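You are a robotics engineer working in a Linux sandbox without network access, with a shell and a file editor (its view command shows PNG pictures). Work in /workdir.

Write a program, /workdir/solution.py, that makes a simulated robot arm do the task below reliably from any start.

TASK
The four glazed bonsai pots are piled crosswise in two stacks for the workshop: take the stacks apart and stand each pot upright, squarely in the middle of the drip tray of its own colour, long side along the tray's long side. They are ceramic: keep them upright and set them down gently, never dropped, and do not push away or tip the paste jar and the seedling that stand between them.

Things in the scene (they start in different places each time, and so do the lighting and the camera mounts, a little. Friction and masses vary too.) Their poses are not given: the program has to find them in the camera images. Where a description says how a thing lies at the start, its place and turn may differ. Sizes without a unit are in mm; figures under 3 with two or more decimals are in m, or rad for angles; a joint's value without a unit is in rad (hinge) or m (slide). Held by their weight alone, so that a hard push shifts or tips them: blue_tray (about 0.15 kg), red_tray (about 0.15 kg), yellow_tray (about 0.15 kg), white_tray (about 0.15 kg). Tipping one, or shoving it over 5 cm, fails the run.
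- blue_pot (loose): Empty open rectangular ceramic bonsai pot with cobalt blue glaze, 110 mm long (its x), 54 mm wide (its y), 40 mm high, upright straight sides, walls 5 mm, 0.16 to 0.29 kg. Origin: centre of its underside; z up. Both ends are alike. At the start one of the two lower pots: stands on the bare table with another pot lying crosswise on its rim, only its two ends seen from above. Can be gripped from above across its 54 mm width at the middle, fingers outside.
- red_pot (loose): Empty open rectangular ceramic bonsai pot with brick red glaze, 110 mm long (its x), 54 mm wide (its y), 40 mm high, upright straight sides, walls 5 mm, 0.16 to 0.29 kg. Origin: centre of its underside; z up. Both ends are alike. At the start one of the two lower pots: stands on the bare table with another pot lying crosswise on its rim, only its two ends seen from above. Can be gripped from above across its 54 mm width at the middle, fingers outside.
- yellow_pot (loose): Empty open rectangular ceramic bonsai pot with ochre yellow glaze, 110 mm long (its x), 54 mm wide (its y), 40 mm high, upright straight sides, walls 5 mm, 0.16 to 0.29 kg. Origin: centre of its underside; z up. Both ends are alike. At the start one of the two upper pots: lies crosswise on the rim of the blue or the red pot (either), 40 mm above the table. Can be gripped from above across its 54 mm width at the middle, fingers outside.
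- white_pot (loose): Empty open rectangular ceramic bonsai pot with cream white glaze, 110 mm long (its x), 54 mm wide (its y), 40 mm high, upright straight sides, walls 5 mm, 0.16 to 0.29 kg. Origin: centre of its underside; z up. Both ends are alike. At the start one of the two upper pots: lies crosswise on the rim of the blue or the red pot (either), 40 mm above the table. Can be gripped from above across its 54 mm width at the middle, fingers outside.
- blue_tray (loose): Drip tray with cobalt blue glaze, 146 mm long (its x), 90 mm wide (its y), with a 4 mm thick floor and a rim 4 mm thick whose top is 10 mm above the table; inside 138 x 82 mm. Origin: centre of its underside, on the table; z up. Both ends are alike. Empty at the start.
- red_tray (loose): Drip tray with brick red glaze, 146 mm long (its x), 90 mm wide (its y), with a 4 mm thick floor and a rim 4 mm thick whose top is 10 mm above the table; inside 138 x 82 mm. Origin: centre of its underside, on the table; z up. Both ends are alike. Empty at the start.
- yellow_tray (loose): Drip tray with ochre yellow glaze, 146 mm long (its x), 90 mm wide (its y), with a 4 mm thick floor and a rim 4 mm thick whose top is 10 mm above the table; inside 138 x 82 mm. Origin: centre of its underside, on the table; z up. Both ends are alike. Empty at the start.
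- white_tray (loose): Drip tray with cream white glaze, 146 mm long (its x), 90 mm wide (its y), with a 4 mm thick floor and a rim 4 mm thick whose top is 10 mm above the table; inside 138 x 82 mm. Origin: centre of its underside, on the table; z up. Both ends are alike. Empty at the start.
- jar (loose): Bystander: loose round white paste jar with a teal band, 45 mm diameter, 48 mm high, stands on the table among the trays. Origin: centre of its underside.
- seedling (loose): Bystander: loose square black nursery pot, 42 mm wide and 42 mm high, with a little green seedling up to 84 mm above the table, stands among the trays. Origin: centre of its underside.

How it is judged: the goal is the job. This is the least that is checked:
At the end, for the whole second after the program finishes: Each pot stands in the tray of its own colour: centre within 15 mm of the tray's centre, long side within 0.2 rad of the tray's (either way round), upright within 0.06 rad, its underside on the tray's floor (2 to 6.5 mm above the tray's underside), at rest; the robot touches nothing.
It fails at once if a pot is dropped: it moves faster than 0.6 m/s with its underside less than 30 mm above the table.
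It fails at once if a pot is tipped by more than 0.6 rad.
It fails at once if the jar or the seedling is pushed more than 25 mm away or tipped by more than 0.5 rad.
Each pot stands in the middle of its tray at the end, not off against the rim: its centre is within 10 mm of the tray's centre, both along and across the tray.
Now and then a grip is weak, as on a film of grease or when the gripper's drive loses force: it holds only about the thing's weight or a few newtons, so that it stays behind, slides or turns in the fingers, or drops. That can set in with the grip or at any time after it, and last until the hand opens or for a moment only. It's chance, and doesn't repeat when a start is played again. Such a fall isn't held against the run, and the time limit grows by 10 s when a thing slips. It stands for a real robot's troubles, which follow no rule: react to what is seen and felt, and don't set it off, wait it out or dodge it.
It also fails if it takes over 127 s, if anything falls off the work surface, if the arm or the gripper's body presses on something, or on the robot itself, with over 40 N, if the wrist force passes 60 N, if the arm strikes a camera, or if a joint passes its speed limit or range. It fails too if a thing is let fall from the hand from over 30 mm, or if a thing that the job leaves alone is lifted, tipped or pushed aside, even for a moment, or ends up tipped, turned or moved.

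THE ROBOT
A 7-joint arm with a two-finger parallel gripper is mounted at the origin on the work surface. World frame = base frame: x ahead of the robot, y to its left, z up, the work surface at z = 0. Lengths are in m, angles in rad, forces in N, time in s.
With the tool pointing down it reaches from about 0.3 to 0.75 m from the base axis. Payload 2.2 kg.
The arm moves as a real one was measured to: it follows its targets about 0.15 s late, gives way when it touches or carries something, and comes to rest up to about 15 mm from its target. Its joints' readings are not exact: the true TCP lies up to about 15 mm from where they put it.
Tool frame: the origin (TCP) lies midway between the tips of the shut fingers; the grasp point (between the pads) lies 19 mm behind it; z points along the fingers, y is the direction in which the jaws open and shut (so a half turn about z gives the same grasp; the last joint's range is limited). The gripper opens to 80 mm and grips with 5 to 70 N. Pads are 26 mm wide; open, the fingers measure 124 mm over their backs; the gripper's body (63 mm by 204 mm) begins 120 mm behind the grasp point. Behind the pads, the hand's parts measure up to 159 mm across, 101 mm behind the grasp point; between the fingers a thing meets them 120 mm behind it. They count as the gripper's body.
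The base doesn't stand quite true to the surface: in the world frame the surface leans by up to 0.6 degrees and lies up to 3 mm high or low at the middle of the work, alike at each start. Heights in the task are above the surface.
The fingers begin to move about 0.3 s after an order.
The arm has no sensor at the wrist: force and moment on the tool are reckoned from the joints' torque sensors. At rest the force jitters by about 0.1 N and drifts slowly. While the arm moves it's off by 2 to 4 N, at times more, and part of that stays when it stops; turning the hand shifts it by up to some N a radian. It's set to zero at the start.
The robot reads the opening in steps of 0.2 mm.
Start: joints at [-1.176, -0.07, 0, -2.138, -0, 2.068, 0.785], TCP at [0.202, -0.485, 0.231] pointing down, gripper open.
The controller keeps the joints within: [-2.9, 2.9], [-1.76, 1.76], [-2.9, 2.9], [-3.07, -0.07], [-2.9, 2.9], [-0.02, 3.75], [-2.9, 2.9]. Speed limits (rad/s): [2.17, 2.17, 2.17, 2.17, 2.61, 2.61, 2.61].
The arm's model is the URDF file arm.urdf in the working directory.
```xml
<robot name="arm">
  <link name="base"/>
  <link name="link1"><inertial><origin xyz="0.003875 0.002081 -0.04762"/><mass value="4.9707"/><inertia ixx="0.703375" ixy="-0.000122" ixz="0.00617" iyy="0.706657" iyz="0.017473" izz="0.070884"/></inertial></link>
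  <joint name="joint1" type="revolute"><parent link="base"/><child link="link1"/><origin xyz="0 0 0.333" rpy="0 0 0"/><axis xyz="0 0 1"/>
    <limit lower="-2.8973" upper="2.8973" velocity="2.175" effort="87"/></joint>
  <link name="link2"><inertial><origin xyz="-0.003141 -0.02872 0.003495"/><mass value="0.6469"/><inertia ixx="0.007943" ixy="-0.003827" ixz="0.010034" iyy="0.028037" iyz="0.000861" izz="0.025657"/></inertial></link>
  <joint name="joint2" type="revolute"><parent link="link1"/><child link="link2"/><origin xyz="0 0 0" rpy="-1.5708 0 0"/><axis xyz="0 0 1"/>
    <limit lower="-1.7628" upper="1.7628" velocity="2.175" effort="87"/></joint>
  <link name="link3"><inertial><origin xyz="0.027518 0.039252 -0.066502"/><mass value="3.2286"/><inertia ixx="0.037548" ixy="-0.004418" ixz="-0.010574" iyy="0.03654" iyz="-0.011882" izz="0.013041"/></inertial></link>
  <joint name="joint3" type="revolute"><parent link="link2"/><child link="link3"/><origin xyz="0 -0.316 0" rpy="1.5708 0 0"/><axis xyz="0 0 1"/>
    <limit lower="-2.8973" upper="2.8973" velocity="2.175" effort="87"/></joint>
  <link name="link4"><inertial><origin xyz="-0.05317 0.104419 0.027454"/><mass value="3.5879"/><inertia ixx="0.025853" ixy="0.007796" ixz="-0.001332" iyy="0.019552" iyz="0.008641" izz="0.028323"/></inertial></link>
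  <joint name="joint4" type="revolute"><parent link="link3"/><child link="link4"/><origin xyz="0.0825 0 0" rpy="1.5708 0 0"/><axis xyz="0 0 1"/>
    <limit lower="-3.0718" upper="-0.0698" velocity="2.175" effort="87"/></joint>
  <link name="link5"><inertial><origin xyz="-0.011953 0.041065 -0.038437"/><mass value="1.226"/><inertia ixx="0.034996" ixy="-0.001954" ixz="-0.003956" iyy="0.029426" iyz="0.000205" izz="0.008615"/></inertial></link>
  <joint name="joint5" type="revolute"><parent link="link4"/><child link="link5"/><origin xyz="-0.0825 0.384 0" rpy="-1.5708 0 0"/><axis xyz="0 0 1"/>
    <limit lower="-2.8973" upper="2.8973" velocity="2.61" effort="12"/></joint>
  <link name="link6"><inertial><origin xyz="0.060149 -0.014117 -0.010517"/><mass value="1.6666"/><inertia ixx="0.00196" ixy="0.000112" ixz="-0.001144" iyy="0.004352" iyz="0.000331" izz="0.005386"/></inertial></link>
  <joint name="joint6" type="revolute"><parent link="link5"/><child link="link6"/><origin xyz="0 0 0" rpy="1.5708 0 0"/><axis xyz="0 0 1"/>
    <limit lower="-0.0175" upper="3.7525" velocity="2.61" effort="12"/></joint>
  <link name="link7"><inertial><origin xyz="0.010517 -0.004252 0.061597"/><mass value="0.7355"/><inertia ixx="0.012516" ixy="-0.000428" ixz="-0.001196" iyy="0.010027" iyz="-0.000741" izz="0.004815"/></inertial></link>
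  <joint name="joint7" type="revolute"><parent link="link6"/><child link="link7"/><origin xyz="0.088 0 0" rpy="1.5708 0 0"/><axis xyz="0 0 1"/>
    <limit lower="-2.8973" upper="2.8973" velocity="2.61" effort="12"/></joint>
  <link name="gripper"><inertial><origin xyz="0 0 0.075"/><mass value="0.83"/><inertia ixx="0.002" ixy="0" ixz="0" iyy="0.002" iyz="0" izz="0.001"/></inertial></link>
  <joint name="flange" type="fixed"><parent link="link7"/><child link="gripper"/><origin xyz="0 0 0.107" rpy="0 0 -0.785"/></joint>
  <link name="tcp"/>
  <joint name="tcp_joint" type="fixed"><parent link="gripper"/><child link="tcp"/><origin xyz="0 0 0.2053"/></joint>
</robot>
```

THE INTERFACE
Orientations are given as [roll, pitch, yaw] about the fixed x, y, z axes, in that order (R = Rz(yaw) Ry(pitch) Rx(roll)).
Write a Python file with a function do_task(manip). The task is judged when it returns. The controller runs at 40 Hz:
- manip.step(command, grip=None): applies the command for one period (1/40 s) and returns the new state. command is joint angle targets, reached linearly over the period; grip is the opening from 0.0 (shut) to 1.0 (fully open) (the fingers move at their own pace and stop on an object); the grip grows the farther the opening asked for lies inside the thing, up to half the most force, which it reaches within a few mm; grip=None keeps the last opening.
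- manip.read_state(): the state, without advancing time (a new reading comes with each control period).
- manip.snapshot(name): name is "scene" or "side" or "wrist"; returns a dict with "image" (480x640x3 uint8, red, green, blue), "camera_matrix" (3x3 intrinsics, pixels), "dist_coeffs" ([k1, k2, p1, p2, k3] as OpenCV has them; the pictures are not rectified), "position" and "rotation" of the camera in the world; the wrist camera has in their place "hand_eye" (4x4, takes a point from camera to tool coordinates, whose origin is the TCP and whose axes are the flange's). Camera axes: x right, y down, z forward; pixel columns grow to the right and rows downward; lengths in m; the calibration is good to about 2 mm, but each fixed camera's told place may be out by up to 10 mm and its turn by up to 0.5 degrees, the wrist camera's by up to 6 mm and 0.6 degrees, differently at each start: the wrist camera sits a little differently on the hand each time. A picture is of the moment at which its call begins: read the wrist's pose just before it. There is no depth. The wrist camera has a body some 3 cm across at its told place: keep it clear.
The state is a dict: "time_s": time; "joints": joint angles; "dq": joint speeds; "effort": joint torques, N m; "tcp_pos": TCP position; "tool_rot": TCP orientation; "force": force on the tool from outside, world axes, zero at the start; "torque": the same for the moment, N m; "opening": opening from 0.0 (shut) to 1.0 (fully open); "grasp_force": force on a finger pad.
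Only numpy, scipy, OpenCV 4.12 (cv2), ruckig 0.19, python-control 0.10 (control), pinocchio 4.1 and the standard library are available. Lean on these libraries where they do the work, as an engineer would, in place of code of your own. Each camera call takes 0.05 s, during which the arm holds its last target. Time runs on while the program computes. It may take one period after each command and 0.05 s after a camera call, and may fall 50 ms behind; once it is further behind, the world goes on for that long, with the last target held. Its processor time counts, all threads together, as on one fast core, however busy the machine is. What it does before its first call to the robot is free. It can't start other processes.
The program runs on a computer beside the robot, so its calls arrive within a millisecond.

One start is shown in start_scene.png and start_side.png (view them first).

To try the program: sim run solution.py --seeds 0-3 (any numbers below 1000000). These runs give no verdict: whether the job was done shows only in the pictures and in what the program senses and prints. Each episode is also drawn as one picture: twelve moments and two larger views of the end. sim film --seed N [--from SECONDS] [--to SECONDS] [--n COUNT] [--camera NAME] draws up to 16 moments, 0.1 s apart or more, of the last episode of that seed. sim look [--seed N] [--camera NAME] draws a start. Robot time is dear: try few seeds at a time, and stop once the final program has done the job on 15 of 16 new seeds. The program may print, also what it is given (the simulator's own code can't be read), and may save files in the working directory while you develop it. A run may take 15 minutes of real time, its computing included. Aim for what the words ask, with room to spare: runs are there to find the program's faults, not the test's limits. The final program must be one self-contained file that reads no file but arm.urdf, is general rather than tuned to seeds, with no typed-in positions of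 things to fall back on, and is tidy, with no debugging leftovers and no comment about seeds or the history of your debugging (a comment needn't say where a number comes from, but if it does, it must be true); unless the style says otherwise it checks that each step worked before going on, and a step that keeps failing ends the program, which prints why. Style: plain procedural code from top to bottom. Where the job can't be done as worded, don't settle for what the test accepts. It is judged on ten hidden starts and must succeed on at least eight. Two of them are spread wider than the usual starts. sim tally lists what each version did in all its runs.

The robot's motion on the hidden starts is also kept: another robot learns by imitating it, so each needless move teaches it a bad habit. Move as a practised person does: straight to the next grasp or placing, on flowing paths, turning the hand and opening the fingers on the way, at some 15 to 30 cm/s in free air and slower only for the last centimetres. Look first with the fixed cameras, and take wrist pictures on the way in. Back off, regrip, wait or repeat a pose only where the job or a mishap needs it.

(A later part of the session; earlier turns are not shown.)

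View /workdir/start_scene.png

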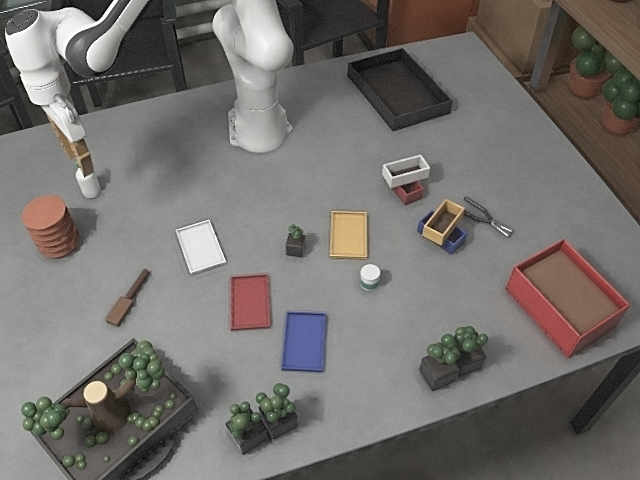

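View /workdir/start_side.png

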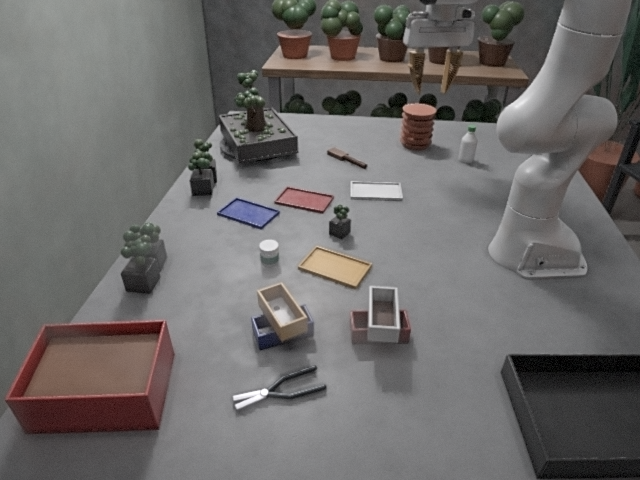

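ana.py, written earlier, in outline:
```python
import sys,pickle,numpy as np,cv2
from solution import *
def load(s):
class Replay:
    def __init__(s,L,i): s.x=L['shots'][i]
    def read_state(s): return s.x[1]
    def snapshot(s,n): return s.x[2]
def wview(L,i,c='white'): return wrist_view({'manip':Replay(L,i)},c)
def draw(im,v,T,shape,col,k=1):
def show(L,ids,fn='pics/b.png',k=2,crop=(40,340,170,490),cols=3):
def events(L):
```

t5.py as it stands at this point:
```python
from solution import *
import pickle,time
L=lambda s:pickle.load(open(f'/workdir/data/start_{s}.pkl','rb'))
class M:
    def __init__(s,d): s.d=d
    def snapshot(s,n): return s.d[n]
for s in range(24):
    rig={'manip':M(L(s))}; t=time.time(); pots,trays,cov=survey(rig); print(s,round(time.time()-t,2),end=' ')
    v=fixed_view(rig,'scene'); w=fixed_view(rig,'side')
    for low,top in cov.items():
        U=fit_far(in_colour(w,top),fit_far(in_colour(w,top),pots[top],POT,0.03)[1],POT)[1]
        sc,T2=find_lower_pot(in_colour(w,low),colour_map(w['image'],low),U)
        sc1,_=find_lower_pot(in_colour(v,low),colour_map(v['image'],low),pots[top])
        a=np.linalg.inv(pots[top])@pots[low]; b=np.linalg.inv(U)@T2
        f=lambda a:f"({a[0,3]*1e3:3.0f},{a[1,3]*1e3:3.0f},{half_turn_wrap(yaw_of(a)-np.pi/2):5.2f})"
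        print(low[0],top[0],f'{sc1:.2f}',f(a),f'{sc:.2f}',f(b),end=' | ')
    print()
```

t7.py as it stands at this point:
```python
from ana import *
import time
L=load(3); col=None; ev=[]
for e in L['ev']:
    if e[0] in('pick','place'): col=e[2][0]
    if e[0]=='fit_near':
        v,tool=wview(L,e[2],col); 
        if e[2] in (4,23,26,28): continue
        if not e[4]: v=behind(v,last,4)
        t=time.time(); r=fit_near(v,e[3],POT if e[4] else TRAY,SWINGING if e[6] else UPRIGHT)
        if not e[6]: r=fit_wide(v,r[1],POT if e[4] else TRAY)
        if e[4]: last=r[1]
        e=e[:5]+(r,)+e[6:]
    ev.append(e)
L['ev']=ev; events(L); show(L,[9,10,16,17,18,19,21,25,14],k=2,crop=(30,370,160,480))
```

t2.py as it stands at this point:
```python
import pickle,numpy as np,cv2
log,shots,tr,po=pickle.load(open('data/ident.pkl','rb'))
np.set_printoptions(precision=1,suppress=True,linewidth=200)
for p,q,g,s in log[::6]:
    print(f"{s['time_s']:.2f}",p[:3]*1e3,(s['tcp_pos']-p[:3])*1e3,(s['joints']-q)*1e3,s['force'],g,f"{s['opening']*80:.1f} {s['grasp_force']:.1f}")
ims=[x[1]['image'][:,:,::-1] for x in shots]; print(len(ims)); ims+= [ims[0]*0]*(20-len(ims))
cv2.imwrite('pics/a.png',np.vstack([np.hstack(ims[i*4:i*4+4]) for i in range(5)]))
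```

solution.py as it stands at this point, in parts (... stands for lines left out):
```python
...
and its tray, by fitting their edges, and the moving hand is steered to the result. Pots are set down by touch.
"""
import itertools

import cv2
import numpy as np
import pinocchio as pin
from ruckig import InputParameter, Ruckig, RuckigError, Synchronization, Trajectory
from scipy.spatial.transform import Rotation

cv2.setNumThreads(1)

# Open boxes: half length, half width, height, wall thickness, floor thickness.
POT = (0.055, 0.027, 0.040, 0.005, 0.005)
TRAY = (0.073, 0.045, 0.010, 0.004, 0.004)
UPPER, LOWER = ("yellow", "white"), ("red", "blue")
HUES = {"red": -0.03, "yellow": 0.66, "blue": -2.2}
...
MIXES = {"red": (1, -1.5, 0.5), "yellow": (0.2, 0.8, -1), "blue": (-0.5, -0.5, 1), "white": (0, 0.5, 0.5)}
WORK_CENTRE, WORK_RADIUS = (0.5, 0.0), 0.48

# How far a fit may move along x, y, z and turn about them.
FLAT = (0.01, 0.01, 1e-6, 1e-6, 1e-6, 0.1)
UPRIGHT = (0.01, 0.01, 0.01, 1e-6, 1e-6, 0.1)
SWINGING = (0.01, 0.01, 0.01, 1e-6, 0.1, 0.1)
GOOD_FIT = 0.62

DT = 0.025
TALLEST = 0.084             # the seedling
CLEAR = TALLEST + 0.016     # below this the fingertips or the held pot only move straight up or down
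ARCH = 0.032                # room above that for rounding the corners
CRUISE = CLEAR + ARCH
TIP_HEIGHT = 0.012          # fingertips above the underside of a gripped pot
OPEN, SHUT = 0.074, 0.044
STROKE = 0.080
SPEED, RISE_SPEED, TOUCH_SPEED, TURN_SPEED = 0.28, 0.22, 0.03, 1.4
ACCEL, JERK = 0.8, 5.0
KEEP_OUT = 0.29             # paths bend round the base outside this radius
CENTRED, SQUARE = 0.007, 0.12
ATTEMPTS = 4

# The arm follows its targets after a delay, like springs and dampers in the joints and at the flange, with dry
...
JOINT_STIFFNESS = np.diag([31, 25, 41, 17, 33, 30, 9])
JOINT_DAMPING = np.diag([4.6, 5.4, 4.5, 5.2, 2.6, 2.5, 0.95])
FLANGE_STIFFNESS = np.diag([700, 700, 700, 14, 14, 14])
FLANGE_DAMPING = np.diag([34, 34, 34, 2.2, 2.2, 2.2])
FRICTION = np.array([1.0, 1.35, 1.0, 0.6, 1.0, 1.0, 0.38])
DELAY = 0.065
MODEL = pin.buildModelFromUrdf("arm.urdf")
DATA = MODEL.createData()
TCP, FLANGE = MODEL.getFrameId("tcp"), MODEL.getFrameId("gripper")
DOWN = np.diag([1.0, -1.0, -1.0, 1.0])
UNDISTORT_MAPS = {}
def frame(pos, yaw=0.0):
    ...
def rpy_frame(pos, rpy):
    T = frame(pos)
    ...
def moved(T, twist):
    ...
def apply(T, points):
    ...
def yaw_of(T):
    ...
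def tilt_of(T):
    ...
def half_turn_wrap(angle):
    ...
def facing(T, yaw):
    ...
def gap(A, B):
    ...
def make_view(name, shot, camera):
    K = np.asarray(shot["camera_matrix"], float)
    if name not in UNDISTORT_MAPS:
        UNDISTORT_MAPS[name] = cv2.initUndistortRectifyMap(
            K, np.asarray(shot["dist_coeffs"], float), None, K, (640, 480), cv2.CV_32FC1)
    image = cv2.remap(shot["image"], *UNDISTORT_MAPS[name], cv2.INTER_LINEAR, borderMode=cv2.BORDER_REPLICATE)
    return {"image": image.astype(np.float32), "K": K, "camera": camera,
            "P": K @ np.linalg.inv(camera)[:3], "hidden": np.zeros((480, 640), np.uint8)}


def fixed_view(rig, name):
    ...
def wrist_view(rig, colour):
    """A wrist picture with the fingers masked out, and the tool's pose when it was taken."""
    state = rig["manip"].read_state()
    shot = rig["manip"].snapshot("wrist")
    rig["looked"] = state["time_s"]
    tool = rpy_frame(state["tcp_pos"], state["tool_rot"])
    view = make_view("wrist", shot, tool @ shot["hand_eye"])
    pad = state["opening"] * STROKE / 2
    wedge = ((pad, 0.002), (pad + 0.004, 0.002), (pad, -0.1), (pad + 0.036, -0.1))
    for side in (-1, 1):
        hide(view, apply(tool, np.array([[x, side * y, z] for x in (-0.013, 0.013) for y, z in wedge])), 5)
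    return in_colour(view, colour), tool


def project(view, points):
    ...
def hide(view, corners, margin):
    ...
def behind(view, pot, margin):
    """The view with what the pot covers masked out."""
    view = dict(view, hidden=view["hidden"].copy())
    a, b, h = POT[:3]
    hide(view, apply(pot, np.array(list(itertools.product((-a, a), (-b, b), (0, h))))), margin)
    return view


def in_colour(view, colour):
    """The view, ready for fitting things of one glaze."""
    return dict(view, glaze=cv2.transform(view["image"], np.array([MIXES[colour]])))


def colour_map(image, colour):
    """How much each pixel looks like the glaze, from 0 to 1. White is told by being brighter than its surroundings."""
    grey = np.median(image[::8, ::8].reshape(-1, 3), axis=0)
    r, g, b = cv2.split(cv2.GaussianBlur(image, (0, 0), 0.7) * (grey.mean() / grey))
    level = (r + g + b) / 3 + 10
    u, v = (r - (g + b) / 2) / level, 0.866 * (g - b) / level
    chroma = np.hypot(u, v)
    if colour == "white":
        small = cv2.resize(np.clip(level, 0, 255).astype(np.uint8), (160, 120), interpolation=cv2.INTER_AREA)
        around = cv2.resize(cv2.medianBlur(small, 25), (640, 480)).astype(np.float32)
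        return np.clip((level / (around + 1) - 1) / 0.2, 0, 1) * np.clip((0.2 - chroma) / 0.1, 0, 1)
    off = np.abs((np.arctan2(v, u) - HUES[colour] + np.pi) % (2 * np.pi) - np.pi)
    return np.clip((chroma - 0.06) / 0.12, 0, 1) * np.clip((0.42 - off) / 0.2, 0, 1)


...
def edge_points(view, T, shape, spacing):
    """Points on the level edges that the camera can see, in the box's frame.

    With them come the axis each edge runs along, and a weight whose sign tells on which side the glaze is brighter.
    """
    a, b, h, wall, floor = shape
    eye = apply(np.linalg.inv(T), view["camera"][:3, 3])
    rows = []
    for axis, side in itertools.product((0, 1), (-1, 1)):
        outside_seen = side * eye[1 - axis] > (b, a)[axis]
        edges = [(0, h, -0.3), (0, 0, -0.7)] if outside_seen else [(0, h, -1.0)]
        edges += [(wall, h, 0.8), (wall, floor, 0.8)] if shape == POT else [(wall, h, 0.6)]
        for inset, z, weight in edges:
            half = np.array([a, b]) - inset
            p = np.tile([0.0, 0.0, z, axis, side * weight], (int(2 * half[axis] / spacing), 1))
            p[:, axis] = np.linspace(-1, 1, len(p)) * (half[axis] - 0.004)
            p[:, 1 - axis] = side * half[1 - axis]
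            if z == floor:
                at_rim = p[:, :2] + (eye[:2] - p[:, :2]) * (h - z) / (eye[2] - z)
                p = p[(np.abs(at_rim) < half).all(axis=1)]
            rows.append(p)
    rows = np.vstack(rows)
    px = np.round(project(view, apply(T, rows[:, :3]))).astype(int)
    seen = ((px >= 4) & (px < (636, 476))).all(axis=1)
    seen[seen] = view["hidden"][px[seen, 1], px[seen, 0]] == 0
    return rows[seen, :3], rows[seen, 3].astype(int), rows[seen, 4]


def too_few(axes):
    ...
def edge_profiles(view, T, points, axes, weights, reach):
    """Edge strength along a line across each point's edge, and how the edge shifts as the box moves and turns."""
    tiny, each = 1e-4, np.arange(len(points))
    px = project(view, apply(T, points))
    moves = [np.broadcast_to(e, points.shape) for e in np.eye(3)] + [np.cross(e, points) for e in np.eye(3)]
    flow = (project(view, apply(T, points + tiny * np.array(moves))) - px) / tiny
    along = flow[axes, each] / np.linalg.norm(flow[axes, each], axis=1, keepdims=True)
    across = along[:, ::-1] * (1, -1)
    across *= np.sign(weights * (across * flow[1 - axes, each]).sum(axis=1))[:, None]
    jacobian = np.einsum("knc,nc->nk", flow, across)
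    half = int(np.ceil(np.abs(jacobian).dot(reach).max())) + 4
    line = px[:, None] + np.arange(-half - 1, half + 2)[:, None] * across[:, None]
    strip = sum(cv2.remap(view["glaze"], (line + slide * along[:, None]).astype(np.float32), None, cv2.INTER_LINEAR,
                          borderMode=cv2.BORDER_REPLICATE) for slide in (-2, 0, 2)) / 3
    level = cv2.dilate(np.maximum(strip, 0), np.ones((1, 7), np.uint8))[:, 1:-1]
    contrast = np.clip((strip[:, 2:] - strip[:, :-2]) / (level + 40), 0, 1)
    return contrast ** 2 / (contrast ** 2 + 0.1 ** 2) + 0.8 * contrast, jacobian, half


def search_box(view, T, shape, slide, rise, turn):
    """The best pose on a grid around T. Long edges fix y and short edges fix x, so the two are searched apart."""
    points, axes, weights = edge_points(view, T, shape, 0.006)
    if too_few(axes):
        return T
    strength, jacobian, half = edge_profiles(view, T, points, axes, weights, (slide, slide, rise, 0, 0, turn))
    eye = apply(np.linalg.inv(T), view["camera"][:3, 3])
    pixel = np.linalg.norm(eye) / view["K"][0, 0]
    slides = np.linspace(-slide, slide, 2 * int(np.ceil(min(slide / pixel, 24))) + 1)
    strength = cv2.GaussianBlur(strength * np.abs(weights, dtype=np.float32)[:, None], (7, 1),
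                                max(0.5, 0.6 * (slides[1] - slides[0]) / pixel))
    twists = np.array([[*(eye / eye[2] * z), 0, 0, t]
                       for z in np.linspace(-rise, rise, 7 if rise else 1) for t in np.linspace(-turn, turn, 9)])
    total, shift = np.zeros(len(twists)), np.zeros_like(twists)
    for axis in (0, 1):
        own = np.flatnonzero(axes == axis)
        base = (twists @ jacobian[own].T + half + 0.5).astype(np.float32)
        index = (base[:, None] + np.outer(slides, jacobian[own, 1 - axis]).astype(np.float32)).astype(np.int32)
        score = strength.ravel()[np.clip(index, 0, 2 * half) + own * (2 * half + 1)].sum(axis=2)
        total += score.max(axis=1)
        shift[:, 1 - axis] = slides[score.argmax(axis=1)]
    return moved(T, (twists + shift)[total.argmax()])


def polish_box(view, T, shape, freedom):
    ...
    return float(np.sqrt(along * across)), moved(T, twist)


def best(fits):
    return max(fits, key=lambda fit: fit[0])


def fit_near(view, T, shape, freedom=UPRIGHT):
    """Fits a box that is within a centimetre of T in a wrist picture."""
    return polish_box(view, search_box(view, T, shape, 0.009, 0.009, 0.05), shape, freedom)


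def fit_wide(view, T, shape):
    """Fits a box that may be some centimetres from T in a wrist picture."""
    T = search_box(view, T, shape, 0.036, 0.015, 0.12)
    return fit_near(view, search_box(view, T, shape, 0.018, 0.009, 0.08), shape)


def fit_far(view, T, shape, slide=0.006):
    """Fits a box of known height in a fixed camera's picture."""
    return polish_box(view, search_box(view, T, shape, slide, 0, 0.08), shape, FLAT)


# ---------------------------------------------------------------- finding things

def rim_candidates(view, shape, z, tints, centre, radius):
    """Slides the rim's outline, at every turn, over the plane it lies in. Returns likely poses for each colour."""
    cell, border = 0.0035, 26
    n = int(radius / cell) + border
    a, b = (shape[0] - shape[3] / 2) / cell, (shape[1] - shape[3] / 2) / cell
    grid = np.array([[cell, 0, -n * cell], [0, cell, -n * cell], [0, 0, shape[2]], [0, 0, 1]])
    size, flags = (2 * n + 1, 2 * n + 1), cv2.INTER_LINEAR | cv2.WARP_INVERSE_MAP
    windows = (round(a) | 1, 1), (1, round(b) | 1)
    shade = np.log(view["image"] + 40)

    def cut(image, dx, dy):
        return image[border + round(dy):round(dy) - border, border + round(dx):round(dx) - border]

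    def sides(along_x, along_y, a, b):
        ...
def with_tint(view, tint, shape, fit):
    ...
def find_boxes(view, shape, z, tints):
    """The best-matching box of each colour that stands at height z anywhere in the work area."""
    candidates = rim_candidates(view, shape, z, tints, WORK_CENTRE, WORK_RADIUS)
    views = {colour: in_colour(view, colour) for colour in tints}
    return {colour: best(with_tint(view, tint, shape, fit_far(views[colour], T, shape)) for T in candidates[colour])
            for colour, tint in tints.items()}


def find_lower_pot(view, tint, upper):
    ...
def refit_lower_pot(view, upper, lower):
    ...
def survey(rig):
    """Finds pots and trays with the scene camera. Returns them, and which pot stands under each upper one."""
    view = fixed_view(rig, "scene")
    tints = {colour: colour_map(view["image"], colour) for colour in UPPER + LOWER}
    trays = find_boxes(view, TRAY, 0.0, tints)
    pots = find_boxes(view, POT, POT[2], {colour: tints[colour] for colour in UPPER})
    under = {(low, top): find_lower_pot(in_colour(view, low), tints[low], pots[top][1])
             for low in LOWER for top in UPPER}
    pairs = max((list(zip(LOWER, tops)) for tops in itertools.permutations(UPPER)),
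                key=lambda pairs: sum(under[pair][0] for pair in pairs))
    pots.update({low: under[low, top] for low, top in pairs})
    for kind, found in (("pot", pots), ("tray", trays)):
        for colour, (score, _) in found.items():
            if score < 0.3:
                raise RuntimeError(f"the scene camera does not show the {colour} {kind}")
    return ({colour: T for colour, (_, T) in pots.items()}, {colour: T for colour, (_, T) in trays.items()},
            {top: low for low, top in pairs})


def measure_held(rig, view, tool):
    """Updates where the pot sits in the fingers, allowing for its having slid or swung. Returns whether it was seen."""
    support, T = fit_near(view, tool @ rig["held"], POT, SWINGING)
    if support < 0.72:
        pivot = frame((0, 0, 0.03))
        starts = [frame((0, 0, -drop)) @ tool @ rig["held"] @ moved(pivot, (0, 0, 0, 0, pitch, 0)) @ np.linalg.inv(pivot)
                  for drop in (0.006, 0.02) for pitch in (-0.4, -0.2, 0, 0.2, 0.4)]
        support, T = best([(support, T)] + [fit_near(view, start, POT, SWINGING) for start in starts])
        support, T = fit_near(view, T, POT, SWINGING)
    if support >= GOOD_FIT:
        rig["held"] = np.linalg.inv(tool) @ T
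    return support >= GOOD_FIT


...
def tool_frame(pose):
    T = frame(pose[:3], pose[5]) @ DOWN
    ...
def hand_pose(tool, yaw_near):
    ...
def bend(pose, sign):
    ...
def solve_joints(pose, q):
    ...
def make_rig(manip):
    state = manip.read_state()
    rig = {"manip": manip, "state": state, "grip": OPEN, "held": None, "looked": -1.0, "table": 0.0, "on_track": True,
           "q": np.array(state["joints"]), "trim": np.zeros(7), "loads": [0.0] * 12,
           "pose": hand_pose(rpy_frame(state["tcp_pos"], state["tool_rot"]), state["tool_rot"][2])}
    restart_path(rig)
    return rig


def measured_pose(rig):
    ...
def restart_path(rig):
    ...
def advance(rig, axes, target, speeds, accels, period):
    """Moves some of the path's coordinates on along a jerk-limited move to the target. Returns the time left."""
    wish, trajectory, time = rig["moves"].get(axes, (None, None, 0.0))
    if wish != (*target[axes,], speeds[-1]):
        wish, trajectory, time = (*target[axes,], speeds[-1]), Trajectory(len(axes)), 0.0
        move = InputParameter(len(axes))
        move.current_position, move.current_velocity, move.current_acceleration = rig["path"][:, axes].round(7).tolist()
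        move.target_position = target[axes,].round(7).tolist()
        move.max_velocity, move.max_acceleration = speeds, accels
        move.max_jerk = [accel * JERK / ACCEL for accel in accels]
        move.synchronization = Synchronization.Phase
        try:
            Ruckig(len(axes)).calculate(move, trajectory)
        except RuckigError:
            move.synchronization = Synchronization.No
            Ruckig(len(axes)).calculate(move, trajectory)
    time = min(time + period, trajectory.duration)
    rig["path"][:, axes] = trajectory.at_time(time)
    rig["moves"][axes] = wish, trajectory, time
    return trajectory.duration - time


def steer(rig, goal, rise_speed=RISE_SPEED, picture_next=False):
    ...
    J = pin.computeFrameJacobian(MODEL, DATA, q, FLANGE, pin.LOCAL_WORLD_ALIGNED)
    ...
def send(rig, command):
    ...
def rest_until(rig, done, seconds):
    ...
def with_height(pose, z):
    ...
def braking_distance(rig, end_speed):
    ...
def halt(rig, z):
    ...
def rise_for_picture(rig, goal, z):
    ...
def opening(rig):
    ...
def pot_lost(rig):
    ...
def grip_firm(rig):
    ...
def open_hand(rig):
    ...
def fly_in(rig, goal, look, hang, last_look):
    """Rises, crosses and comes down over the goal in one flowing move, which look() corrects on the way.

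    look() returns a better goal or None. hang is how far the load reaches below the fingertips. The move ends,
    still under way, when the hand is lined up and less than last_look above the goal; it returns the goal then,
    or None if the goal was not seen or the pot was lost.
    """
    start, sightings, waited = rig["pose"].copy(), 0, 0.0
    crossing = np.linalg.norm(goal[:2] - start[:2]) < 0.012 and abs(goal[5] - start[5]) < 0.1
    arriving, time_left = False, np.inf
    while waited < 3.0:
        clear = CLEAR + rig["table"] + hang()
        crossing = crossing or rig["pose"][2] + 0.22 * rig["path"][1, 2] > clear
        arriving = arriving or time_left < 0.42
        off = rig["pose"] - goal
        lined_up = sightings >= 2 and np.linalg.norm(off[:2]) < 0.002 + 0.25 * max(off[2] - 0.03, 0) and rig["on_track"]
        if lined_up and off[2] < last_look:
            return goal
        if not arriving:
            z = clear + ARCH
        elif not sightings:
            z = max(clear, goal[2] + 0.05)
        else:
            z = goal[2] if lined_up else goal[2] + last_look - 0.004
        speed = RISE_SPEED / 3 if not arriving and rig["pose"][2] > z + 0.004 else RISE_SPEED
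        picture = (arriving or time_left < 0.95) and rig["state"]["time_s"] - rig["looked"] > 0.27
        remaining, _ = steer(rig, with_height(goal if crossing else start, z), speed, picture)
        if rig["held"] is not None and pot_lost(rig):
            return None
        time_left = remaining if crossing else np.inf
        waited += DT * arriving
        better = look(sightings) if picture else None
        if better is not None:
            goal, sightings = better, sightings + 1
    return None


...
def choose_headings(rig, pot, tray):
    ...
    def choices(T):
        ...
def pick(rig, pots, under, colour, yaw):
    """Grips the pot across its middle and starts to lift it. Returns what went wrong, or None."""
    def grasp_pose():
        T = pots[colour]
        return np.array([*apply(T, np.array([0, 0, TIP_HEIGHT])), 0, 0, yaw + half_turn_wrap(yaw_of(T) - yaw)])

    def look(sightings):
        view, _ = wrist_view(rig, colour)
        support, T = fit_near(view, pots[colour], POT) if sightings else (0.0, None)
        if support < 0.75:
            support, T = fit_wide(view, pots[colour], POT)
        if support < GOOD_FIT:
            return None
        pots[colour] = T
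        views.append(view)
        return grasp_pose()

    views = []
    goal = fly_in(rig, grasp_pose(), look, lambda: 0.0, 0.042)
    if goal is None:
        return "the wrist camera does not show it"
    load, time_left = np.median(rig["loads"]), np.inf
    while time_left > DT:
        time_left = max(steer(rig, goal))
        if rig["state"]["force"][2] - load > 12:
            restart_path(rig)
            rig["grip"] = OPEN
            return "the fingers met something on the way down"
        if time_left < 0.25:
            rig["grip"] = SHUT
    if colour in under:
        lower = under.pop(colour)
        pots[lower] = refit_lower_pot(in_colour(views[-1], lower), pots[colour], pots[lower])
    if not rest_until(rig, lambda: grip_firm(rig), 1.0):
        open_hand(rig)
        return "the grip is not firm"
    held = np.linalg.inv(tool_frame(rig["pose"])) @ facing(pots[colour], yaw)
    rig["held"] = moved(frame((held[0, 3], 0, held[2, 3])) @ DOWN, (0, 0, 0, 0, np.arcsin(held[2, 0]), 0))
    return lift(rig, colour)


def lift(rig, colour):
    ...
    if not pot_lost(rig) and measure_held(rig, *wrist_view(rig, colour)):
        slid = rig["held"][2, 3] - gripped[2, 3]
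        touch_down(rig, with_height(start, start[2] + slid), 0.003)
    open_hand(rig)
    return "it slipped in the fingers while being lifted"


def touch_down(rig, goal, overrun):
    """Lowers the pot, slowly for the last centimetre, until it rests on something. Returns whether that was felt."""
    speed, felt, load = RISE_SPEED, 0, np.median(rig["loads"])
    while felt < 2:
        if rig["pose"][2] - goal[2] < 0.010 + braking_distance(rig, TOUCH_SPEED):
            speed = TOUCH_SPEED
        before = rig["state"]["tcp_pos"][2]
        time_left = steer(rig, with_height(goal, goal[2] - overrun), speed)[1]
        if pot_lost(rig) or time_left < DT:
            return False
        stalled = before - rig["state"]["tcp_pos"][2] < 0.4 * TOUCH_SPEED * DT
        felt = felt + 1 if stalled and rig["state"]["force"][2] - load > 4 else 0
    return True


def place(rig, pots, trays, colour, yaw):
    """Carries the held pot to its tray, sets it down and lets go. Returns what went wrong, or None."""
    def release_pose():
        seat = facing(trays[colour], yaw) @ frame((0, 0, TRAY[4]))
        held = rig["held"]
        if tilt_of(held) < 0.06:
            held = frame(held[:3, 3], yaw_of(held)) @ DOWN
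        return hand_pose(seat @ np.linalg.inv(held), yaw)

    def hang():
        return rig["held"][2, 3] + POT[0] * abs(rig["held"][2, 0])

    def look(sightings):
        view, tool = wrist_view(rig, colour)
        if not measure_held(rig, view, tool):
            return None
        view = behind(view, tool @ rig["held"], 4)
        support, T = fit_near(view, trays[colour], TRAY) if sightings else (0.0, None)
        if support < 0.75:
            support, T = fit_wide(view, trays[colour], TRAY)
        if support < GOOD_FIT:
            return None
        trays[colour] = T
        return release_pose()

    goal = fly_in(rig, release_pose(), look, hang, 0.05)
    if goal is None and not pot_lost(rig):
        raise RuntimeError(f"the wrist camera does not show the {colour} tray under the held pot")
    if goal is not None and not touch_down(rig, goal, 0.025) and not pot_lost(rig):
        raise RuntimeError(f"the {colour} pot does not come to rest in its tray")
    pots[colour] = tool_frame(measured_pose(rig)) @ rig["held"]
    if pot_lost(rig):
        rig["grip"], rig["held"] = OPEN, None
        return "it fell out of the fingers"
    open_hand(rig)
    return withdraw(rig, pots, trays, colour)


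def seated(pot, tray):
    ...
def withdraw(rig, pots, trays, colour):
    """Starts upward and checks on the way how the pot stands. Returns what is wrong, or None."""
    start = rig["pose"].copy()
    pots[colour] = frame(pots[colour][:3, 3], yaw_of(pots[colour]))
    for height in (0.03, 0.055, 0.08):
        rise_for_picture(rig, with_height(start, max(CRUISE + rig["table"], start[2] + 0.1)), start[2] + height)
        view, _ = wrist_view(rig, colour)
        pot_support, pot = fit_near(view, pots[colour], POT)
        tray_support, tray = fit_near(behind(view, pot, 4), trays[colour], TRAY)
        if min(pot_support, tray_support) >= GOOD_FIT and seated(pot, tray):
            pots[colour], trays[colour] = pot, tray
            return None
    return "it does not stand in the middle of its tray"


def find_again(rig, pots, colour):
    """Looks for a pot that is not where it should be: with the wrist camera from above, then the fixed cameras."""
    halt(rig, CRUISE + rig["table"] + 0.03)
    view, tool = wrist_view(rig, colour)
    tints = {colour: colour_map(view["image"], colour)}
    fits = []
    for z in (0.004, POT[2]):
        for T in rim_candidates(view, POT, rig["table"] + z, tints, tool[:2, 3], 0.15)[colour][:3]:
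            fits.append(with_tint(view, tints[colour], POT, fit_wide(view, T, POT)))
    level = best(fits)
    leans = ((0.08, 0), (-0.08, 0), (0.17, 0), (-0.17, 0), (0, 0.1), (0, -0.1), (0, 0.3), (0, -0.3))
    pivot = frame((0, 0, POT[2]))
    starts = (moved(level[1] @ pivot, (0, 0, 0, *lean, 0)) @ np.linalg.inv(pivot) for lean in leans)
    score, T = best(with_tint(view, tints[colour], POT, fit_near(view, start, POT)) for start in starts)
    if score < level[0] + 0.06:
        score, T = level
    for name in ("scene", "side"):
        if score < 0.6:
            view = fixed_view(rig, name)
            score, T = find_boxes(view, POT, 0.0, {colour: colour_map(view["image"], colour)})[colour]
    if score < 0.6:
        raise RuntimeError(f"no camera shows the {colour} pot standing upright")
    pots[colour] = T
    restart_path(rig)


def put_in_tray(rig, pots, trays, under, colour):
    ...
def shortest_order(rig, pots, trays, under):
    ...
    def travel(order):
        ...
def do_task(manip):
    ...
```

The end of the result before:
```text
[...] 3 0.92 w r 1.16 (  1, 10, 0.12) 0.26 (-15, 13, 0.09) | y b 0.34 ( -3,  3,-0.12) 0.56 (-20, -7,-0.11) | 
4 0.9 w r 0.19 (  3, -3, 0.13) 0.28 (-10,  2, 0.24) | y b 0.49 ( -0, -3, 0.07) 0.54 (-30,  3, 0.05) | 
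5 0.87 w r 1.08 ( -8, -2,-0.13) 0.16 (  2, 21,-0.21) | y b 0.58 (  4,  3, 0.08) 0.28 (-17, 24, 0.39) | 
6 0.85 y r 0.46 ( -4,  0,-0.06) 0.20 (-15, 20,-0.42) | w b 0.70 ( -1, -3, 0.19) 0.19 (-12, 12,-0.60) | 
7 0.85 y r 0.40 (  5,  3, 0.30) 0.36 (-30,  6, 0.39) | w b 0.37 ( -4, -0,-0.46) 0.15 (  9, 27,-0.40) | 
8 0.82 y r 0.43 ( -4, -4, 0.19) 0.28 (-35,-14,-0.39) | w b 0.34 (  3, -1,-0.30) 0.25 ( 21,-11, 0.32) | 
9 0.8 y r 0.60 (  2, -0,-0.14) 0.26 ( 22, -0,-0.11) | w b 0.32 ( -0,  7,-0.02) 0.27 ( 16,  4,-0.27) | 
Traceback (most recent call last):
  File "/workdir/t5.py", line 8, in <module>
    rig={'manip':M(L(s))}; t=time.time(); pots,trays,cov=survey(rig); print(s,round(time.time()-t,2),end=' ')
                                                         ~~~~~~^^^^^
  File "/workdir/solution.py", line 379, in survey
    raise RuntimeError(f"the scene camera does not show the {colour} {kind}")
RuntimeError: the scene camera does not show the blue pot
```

```bash
cd /workdir; python - <<'E'
from ana import *
import matplotlib; matplotlib.use('Agg'); import matplotlib.pyplot as P
L=load(3); f,a=P.subplots(5,1,figsize=(18,13))
for x,(i,row,c) in zip(a,((19,125,'red'),(19,240,'red'),(21,240,'red'),(9,140,'white'),(14,240,'red'))):
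    v,_=wview(L,i,c); im=v['image'][row-2:row+3,235:445].mean(0)
    for k,cc in enumerate('rgb'): x.plot(im[:,k],cc+'.-')
    x.plot(v['glaze'][row-2:row+3,235:445].mean(0),'k.-'); x.grid()
P.tight_layout();P.savefig('pics/a.png',dpi=90)
E
```

View /workdir/pics/a.png

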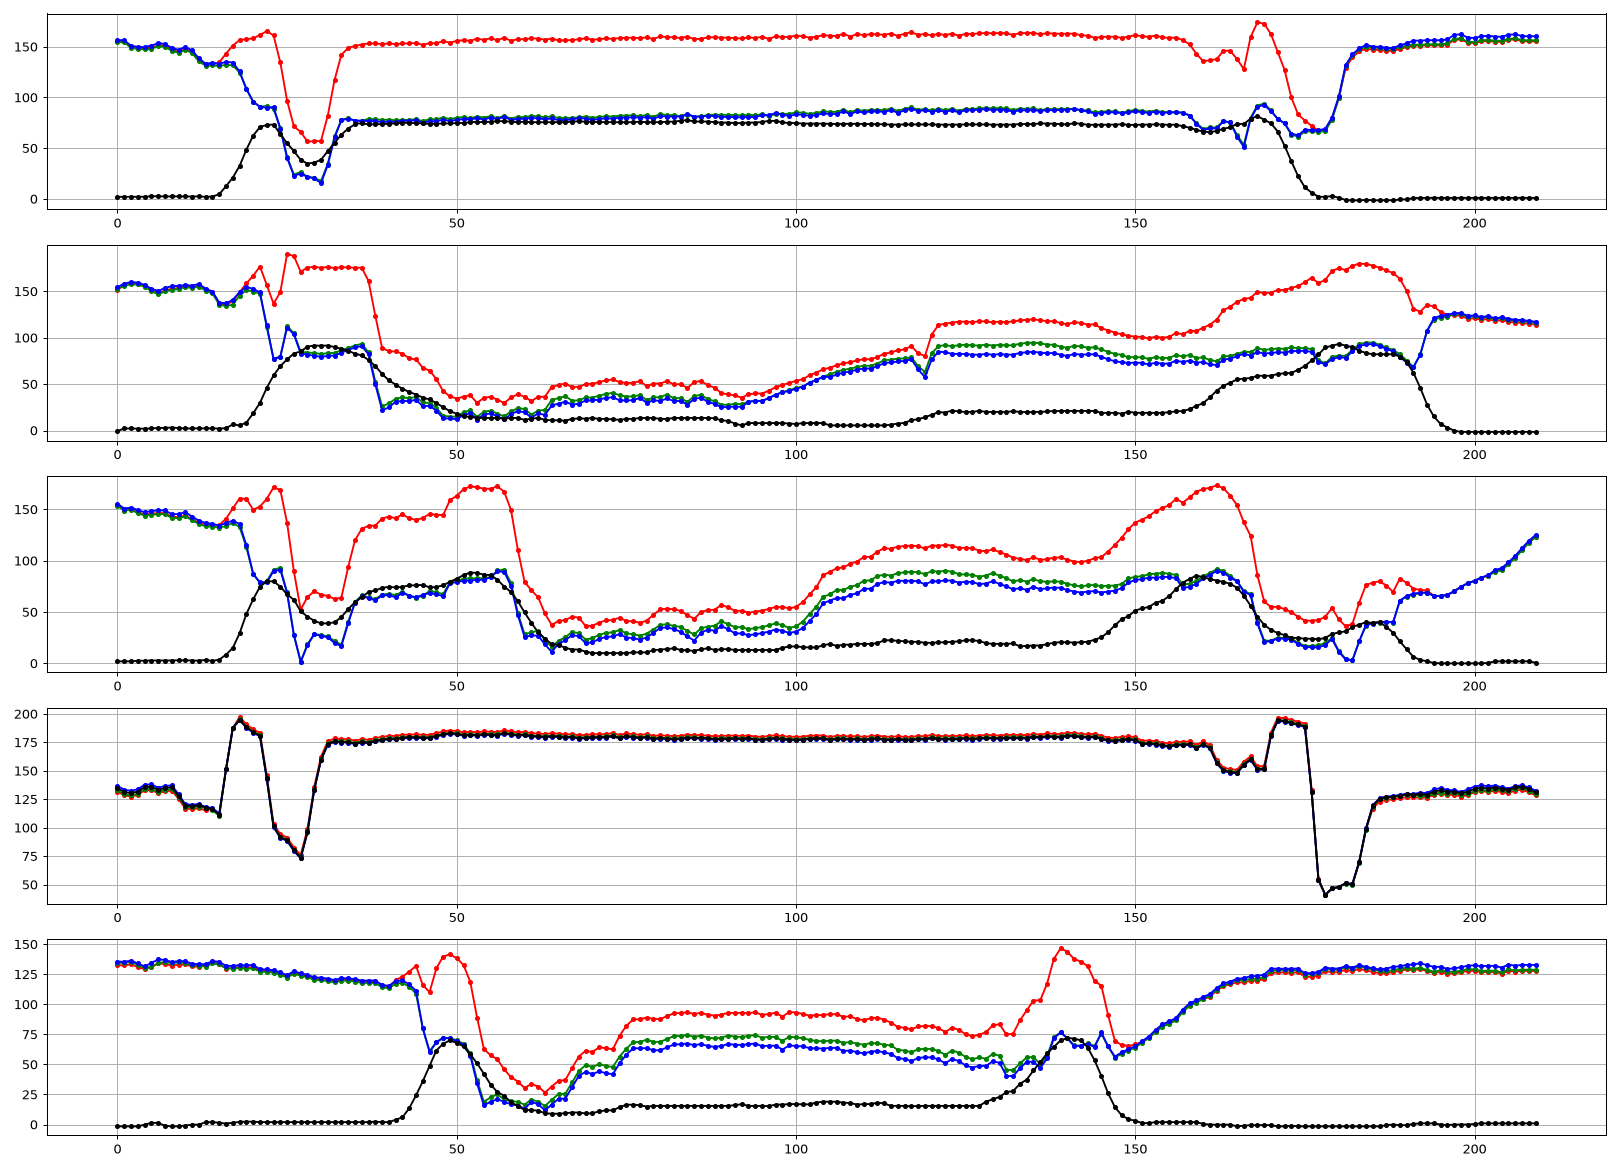

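```bash
cd /workdir; python - <<'E'
s=open('solution.py').read()
def R(a,b,n=1):
    global s
    assert s.count(a)==n,(s.count(a),a)
    s=s.replace(a,b)
def between(a,b,new):
    global s
    i=s.index(a); j=s.index(b,i); s=s[:i]+new+s[j:]
# --- vision
between('def in_colour(','def colour_map(','')
R('return in_colour(view, colour), tool','return dict(view, glaze=colour), tool')
R('''    views = {colour: in_colour(view, colour) for colour in tints}
''','')
R('fit_far(views[colour], T, shape)','fit_far(view, T, shape)')
R('find_lower_pot(in_colour(view, low), tints[low], pots[top][1])\n             for','find_lower_pot(view, tints[low], pots[top][1]) for')
R('in_colour(views[-1], lower)','dict(views[-1], glaze=lower)')
R('''"hidden": np.zeros((480, 640), np.uint8)}''','''"hidden": np.zeros((480, 640), np.uint8), "glaze": None}''')
R('''"""A wrist picture with the fingers masked out, and''','''"""A wrist picture for fitting things of one glaze, the fingers masked out, and''')
R('''[(0, h, -0.3), (0, 0, -0.7)] if''','''[(0, h, -0.5), (0, 0, -0.7)] if''')
between('    line = px[:, None]','def search_box','''    line = px[:, None] + np.arange(-half - 3, half + 4)[:, None] * across[:, None]
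    strip = sum(cv2.remap(view["image"], (line + slide * along[:, None]).astype(np.float32), None, cv2.INTER_LINEAR,
                          borderMode=cv2.BORDER_REPLICATE) for slide in (-1.5, 0, 1.5)) / 3
    step, level = strip[:, 4:-2] - strip[:, 2:-4], strip[:, 3:-3] @ np.full(3, 1 / 3, np.float32)
    contrast = np.sqrt(np.einsum("nmc,nmc->nm", step, step)) / (level + 40)
    strength = contrast ** 2 / (contrast ** 2 + 0.12 ** 2) + 0.1 * np.minimum(contrast, 1)
    if view["glaze"]:
        # Shadows beside a rim have sharp edges too, so only those count where the glaze sets in on the right side.
        # Colour is more blurred than brightness and is compared over a longer span.
        glaze = strip @ np.float32(MIXES[view["glaze"]])
        change = glaze[:, 4:-2] - glaze[:, 2:-4] if view["glaze"] == "white" else glaze[:, 6:] - glaze[:, :-6]
        change = np.clip(change / (cv2.dilate(np.maximum(glaze, 0), np.ones((1, 7), np.uint8))[:, 3:-3] + 25), 0, 1)
        strength = 0.7 * strength * np.minimum(change / 0.1, 1) + 0.7 * change
    return strength, jacobian, half


''')
between('def fit_near(','def fit_far(','''def fit_near(view, T, shape, freedom=UPRIGHT):
    """Fits a box that is within a centimetre of T in a wrist picture."""
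    return polish_box(view, search_box(view, T, shape, 0.009, 0 if freedom == FLAT else 0.009, 0.05), shape, freedom)


def fit_wide(view, T, shape):
    """Fits a box that may be some centimetres to the side of T in a wrist picture."""
    T = search_box(view, T, shape, 0.036, 0, 0.12)
    return fit_near(view, search_box(view, T, shape, 0.018, 0, 0.08), shape)


def track(view, T, shape, sightings):
    """The box's pose in a wrist picture on the way in, or None if it can't be made out."""
    support, fitted = fit_near(view, T, shape) if sightings >= 2 else (0.0, T)
    if support < SURE_FIT:
        support, fitted = best([(support, fitted), fit_wide(view, T, shape)])
    return fitted if support >= GOOD_FIT else None


def at_height(view, T, z):
    """The pose slid along the camera's line of sight to height z."""
    ray = T[:3, 3] - view["camera"][:3, 3]
    return frame(ray * (z - T[2, 3]) / ray[2]) @ T


''')
R('GOOD_FIT = 0.62','GOOD_FIT, SURE_FIT = 0.5, 0.62')
R('if support < 0.72:','if support < SURE_FIT:')
# --- motion
R('SPEED, RISE_SPEED, TOUCH_SPEED, TURN_SPEED = 0.28, 0.22, 0.03, 1.4','SPEED, RISE_SPEED, SINK_SPEED, TOUCH_SPEED, TURN_SPEED = 0.27, 0.21, 0.18, 0.03, 1.4')
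R('from ruckig import InputParameter','from ruckig import ControlInterface, InputParameter')
R('''    """Moves some of the path's coordinates on along a jerk-limited move to the target. Returns the time left."""''','''    """Moves some of the path's coordinates on along a jerk-limited move to the target. Returns the time left.

    A speed of TOUCH_SPEED means creeping downward at that speed, whatever the target.
    """''')
R('''        move.max_velocity, move.max_acceleration = speeds, accels
''','''        move.max_velocity, move.max_acceleration = speeds, accels
        if speeds == [TOUCH_SPEED]:
            move.control_interface, move.target_velocity = ControlInterface.Velocity, [-TOUCH_SPEED]
''')
R('time = min(time + period, trajectory.duration)','time += period')
R('return trajectory.duration - time','return max(trajectory.duration - time, 0.0)')
between('        if lined_up and off[2] < last_look:','        remaining, _ = steer','''        last = lined_up and off[2] < last_look
        since_picture = rig["state"]["time_s"] - rig["looked"]
        if last and since_picture < 0.15:
            return goal
        if not arriving:
            z = clear + ARCH
        elif not sightings:
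            z = max(clear, goal[2] + 0.05)
        else:
            z = goal[2] if lined_up else goal[2] + 0.038
        speed = SINK_SPEED if arriving else SINK_SPEED / 3 if rig["pose"][2] > z + 0.004 else RISE_SPEED
        picture = last or (arriving or time_left < 0.8) and since_picture > 0.27
''')
between('''        support, T = fit_near(view, pots[colour], POT) if sightings''','        pots[colour] = T\n','''        T = track(view, pots[colour], POT, sightings)
        if T is None:
            return None
''')
R('lambda: 0.0, 0.042)','lambda: 0.0, 0.055)')
R('''    if colour in under:
        lower = under.pop(colour)
''','''    if first_grip:
        rig["table"] = pots[colour][2, 3] - POT[2] * (colour in under)
    if colour in under:
        lower = under.pop(colour)
''')
R('''    views = []
''','''    views, first_grip = [], colour not in rig["handled"]
''')
R('''    if first_grip:
''','''    if first_grip:
        rig["handled"].add(colour)
''')
R('"on_track": True,','"on_track": True,\n           "handled": set(),')
between('def touch_down(','def place(','''def touch_down(rig, goal, overrun):
    """Lowers the pot, slowly for the last centimetre, until it rests on something. Returns whether that was felt."""
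    speed, felt, load = SINK_SPEED, 0, np.median(rig["loads"])
    while felt < 2:
        if rig["pose"][2] - goal[2] < 0.011 + braking_distance(rig, TOUCH_SPEED):
            speed = TOUCH_SPEED
        before = rig["state"]["tcp_pos"][2]
        steer(rig, with_height(goal, goal[2] - 0.05), speed)
        if pot_lost(rig) or rig["pose"][2] < goal[2] - overrun:
            return False
        stalled = before - rig["state"]["tcp_pos"][2] < 0.4 * TOUCH_SPEED * DT
        felt = felt + 1 if stalled and rig["state"]["force"][2] - load > 3.5 else 0
    return True


''')
between('''        support, T = fit_near(view, trays[colour], TRAY) if sightings''','        trays[colour] = T\n','''        T = track(view, at_height(view, trays[colour], rig["table"]), TRAY, sightings)
        if T is None:
            return None
''')
R('look, hang, 0.05)','look, hang, 0.062)')
R('''        pot_support, pot = fit_near(view, pots[colour], POT)
        tray_support, tray = fit_near(behind(view, pot, 4), trays[colour], TRAY)
''','''        pot_support, pot = fit_near(view, pots[colour], POT, FLAT)
        tray = at_height(view, trays[colour], pot[2, 3] - TRAY[4])
        tray_support, tray = fit_near(behind(view, pot, 4), tray, TRAY, FLAT)
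''')
between('    fits = []\n    for z in (0.004','    level = best(fits)','''    fits = []
    for base in [None] + [T for other, T in pots.items() if other != colour and gap(T, tool) < 0.2]:
        z = rig["table"] + 0.002 if base is None else base[2, 3] + POT[2]
        centre, radius = (tool, 0.18) if base is None else (base, 0.05)
        for T in rim_candidates(view, POT, z, tints, centre[:2, 3], radius)[colour][:3]:
            fits.append(with_tint(view, tints[colour], POT, fit_wide(view, T, POT)))
''')
open('solution.py','w').write(s)
E
sed -i 's/in_colour(\([vw]\),[a-z]*)/\1/g' t5.py; python t5.py | cut -c1-130
cat > t7.py <<'E'
from ana import *
import time
L=load(3); col=None; ev=[]; pots,trays,_=L['survey']; pots['red']=frame((.4514,-.0088,0),.62); n=0
for e in L['ev']:
    if e[0] in('pick','place','withdraw'): col=e[2][0]; mode=e[0]; n=0
    if e[0]=='fit_near':
        v,tool=wview(L,e[2],col); 
        if e[2] in (4,23,26,28): continue
        if not e[4]: v=behind(v,last,4)
        if e[6]: r=fit_near(v,e[3],POT,SWINGING)
        elif mode=='withdraw': r=fit_near(v,e[3] if e[4] else at_height(v,trays[col],last[2,3]-.004),POT if e[4] else TRAY,FLAT)
        elif e[4]: r=fit_wide(v,pots[col] if e[2]<20 else e[3],POT); pots[col]=r[1]
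        else: r=fit_wide(v,at_height(v,trays[col],0),TRAY); trays[col]=r[1] if r[0]>.5 else trays[col]
        if e[4]: last=r[1]
        e=e[:5]+(r,)+e[6:]
    ev.append(e)
L['ev']=ev; events(L)
E
python t7.py | grep -v wide
```

```text
0 0.87 y r 0.40 ( -0, -3,-0.02) 0.46 ( 18, -5,-0.13) | w b 0.96 (  6,  2, 0.10) 0.74 ( 22,  2,-0.02) | 
1 0.9 y r 0.94 (  3,  1,-0.26) 0.75 ( 10, -2, 0.19) | w b 0.59 (  3,  5, 0.35) 0.83 (  9, 19, 0.63) | 
2 0.89 w r 0.59 (  4,  1, 0.05) 0.38 ( 22, -1,-0.14) | y b 0.87 ( -4,  5,-0.13) 0.76 ( 14,  9, 0.22) | 
3 0.86 w r 1.03 (  0,  3, 0.02) 0.49 ( -2, 12, 0.02) | y b 0.99 (  4, -4,-0.15) 0.54 ( 17, -2, 0.18) | 
4 0.83 w r 0.49 (  5, -3, 0.12) 0.36 (-11, -0, 0.26) | y b 0.96 ( -1, -3, 0.07) 0.26 ( 17,  1,-0.34) | 
5 0.87 w r 0.97 ( -6,  4,-0.03) 0.70 (-22, 15, 0.14) | y b 0.85 (  4,  3, 0.02) 0.75 (-13,-10, 0.49) | 
6 0.78 y r 0.91 ( -2,  2, 0.00) 0.68 ( 21, 20, 0.23) | w b 0.86 ( -0, -1, 0.22) 0.59 ( 12,  2, 0.33) | 
7 0.92 y r 0.66 (  6,  0, 0.22) 0.52 ( -1, 24,-0.48) | w b 0.52 ( -1, -0,-0.50) 0.39 (  8, 26, 0.52) | 
8 0.9 y r 0.97 ( -2, -6, 0.18) 0.98 (-20,-24, 0.29) | w b 0.45 (  1, -2,-0.34) 0.22 ( 20, -6,-0.41) | 
9 0.83 y r 1.00 (  3, -2,-0.16) 0.89 ( 15, 25, 0.15) | w b 0.50 (  2,  5,-0.01) 0.28 ( 16, -4,-0.37) | 
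10 0.85 y r 0.82 ( -1,  1,-0.17) 0.72 (  7,  7,-0.13) | w b 0.16 (  6,  0,-0.04) 0.27 ( 22, -3,-0.17) | 
11 0.96 y r 0.88 ( -4, -6, 0.04) 0.68 (  4, 15, 0.37) | w b 0.89 (  2,  6,-0.05) 0.51 (  1,  8,-0.16) | 
12 0.86 y r 0.96 ( -3, -4,-0.14) 0.77 (-11,  4, 0.20) | w b 1.05 ( -6, -2, 0.07) 0.41 ( -1, -6, 0.35) | 
13 0.84 y r 1.00 ( -4, -3,-0.03) 0.86 (-22, 11, 0.09) | w b 1.02 ( -4,  5,-0.17) 0.42 (-24, 17,-0.05) | 
14 1.03 w r 1.00 (  5,  6, 0.11) 0.31 ( 17, 19, 0.00) | y b 0.81 (  5, -3, 0.22) 0.48 (-14,-14, 0.43) | 
15 0.93 w r 1.04 ( -4,  4,-0.09) 0.83 ( 22, 27,-0.03) | y b 0.93 ( -2, 10, 0.04) 0.51 (-22,  7, 0.30) | 
16 0.87 w r 1.00 ( -2, -1,-0.11) 0.31 ( -1, 20, 0.43) | y b 1.03 (  1,  2,-0.22) 0.69 ( 26, 11,-0.33) | 
17 0.79 y r 0.97 (  6,  4,-0.13) 0.50 (  0, 14,-0.07) | w b 1.03 ( -3, -4, 0.12) 0.90 (  6, -8,-0.43) | 
18 0.76 w r 0.56 (  4, -2,-0.11) 0.44 ( 13, 10, 0.15) | y b 0.76 ( -1, -0,-0.04) 0.41 ( -2,-10,-0.19) | 
19 0.82 y r 1.03 ( -5, -2, 0.23) 0.85 (-17, -2, 0.01) | w b 0.41 (  5,  0,-0.13) 0.41 ( 10,  6,-0.12) | 
20 0.88 y r 0.75 (  0,  1,-0.18) 0.69 ( 10, 18,-0.47) | w b 0.79 (  2, -5, 0.06) 0.78 (-33, 22, 0.38) | 
21 0.78 y r 0.93 (  3, -2, 0.25) 0.01 ( -5,-24, 0.42) | w b 0.59 ( -2,  2,-0.09) 0.30 (  8, 24,-0.16) | 
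22 0.82 y r 0.93 ( -3,-12, 0.07) 0.83 ( 14,-19,-0.27) | w b 0.81 (  0, -1,-0.08) 0.82 (-24, 17, 0.11) | 
23 0.87 w r 1.00 (  0,  7,-0.04) 0.38 (  2, 25, 0.07) | y b 0.78 ( -3, -4, 0.16) 0.80 ( 10, 23,-0.44) | 
make_rig 0 []
survey 0 []
pick 0 ['white']
   2.13 #1 pot  0.82 [448.3   3.   19.1] -0.922 tcp [ 358.3 -201.6  138.8]
   2.43 #2 pot  0.86 [449.   -8.4  31.2] -0.900 tcp [ 394.  -124.6  130.9]
   2.73 #3 pot  0.93 [450.5 -14.3  40.3] -0.902 tcp [424.8 -50.4 132.9]
lift 3.88 []
   4.26 #5 held 0.83 [-4.3  0.3 10.2] [ 0.  -0.3]
place 4.26 ['white']
   4.88 #6 held 0.81 [-4.8  0.2 11.1] [0.  0.1]
   4.88 #6 tray 0.22 [ 707.2 -160.2   -1.3] 0.405 tcp [532.  -62.9 143.6]
   5.18 #7 held 0.78 [-4.6  0.3 10.9] [0.  0.1]
   5.18 #7 tray 0.95 [ 710.4 -161.3    6.4] 0.391 tcp [606.3 -97.8 141.8]
   5.48 #8 held 0.77 [-4.7  0.2 10.9] [0.  0.1]
   5.48 #8 tray 0.96 [ 708.2 -165.4    5.3] 0.390 tcp [ 674.4 -133.8  145.1]
   5.78 #9 held 0.71 [-4.1  0.1  9.9] [ 0.  -0.3]
   5.78 #9 tray 0.94 [ 706.6 -166.4    4.4] 0.389 tcp [ 710.  -165.7  116.7]
touch_down 5.93 []
open_hand 7.66 []
withdraw 8.13 ['white']
   8.58 #10 pot  0.63 [ 709.7 -170.3    9.1] 0.381 tcp [ 718.9 -169.2   54.8]
   8.58 #10 tray 0.84 [ 706.5 -164.7    5.1] 0.390 tcp [ 718.9 -169.2   54.8]
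pick 8.58 ['red']
   9.26 #11 pot  0.88 [439.6 -16.7 -10.6] 0.601 tcp [ 619.3 -112.4  131.7]
   9.56 #12 pot  0.92 [445.4 -15.5  -6.3] 0.610 tcp [548.6 -76.1 132. ]
   9.86 #13 pot  0.87 [449.7 -13.4  -0.4] 0.611 tcp [482.1 -43.3 131.8]
   10.16 #14 pot  0.88 [451.  -11.    0.5] 0.612 tcp [445.  -15.9 114.7]
lift 11.11 []
   11.48 #15 held 0.72 [-1.2  0.4 11.4] [-0.   0.4]
place 11.48 ['red']
   12.21 #16 held 0.73 [-1.4  0.4 11.7] [-0.   0.5]
   12.21 #16 tray 0.72 [356.9 282.1  -5.5] -0.237 tcp [424.1  80.6 143.2]
   12.51 #17 held 0.77 [-1.4  0.4 11.8] [-0.   0.5]
   12.51 #17 tray 0.86 [361.2 283.9  -2.1] -0.236 tcp [401.4 160.1 143.9]
   12.81 #18 held 0.69 [-1.3  0.4 11.8] [0.  0.4]
   12.81 #18 tray 1.00 [364.6 285.5   2.5] -0.236 tcp [380.2 238.7 145.5]
   13.11 #19 held 0.61 [ 0.5  0.2 10.7] [ 0.  -1.4]
   13.11 #19 tray 1.03 [365.8 287.8   1.7] -0.240 tcp [365.4 287.4 127.9]
touch_down 13.38 []
open_hand 13.78 []
withdraw 14.26 ['red']
   14.71 #20 pot  0.70 [370.4 286.4   4.7] -0.249 tcp [373.9 289.4  50.6]
   14.71 #20 tray 1.00 [363.4 289.    0.7] -0.236 tcp [373.9 289.4  50.6]
   14.83 #21 pot  0.65 [371.3 285.9   4.7] -0.249 tcp [373.1 288.8  81.7]
   14.83 #21 tray 1.03 [364.5 288.3   0.7] -0.238 tcp [373.1 288.8  81.7]
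   14.93 #22 pot  0.63 [372.2 285.6   4.7] -0.250 tcp [371.7 287.7 105.6]
   14.93 #22 tray 0.96 [365.2 288.    0.7] -0.239 tcp [371.7 287.7 105.6]
find_again 14.93 ['red']
pick 15.46 ['red']
   15.76 #24 pot  0.66 [375.7 283.5  28.1] -0.251 tcp [371.7 287.7 161.2]
   16.06 #25 pot  0.56 [386.4 285.   38.5] -0.244 tcp [380.5 279.7 132.8]
lift 16.98 []
   18.31 #27 held 0.53 [-13.8   0.   36.5] [ 0.1 -6.9]
touch_down 18.31 []
open_hand 19.38 []
find_again 19.88 ['red']
```

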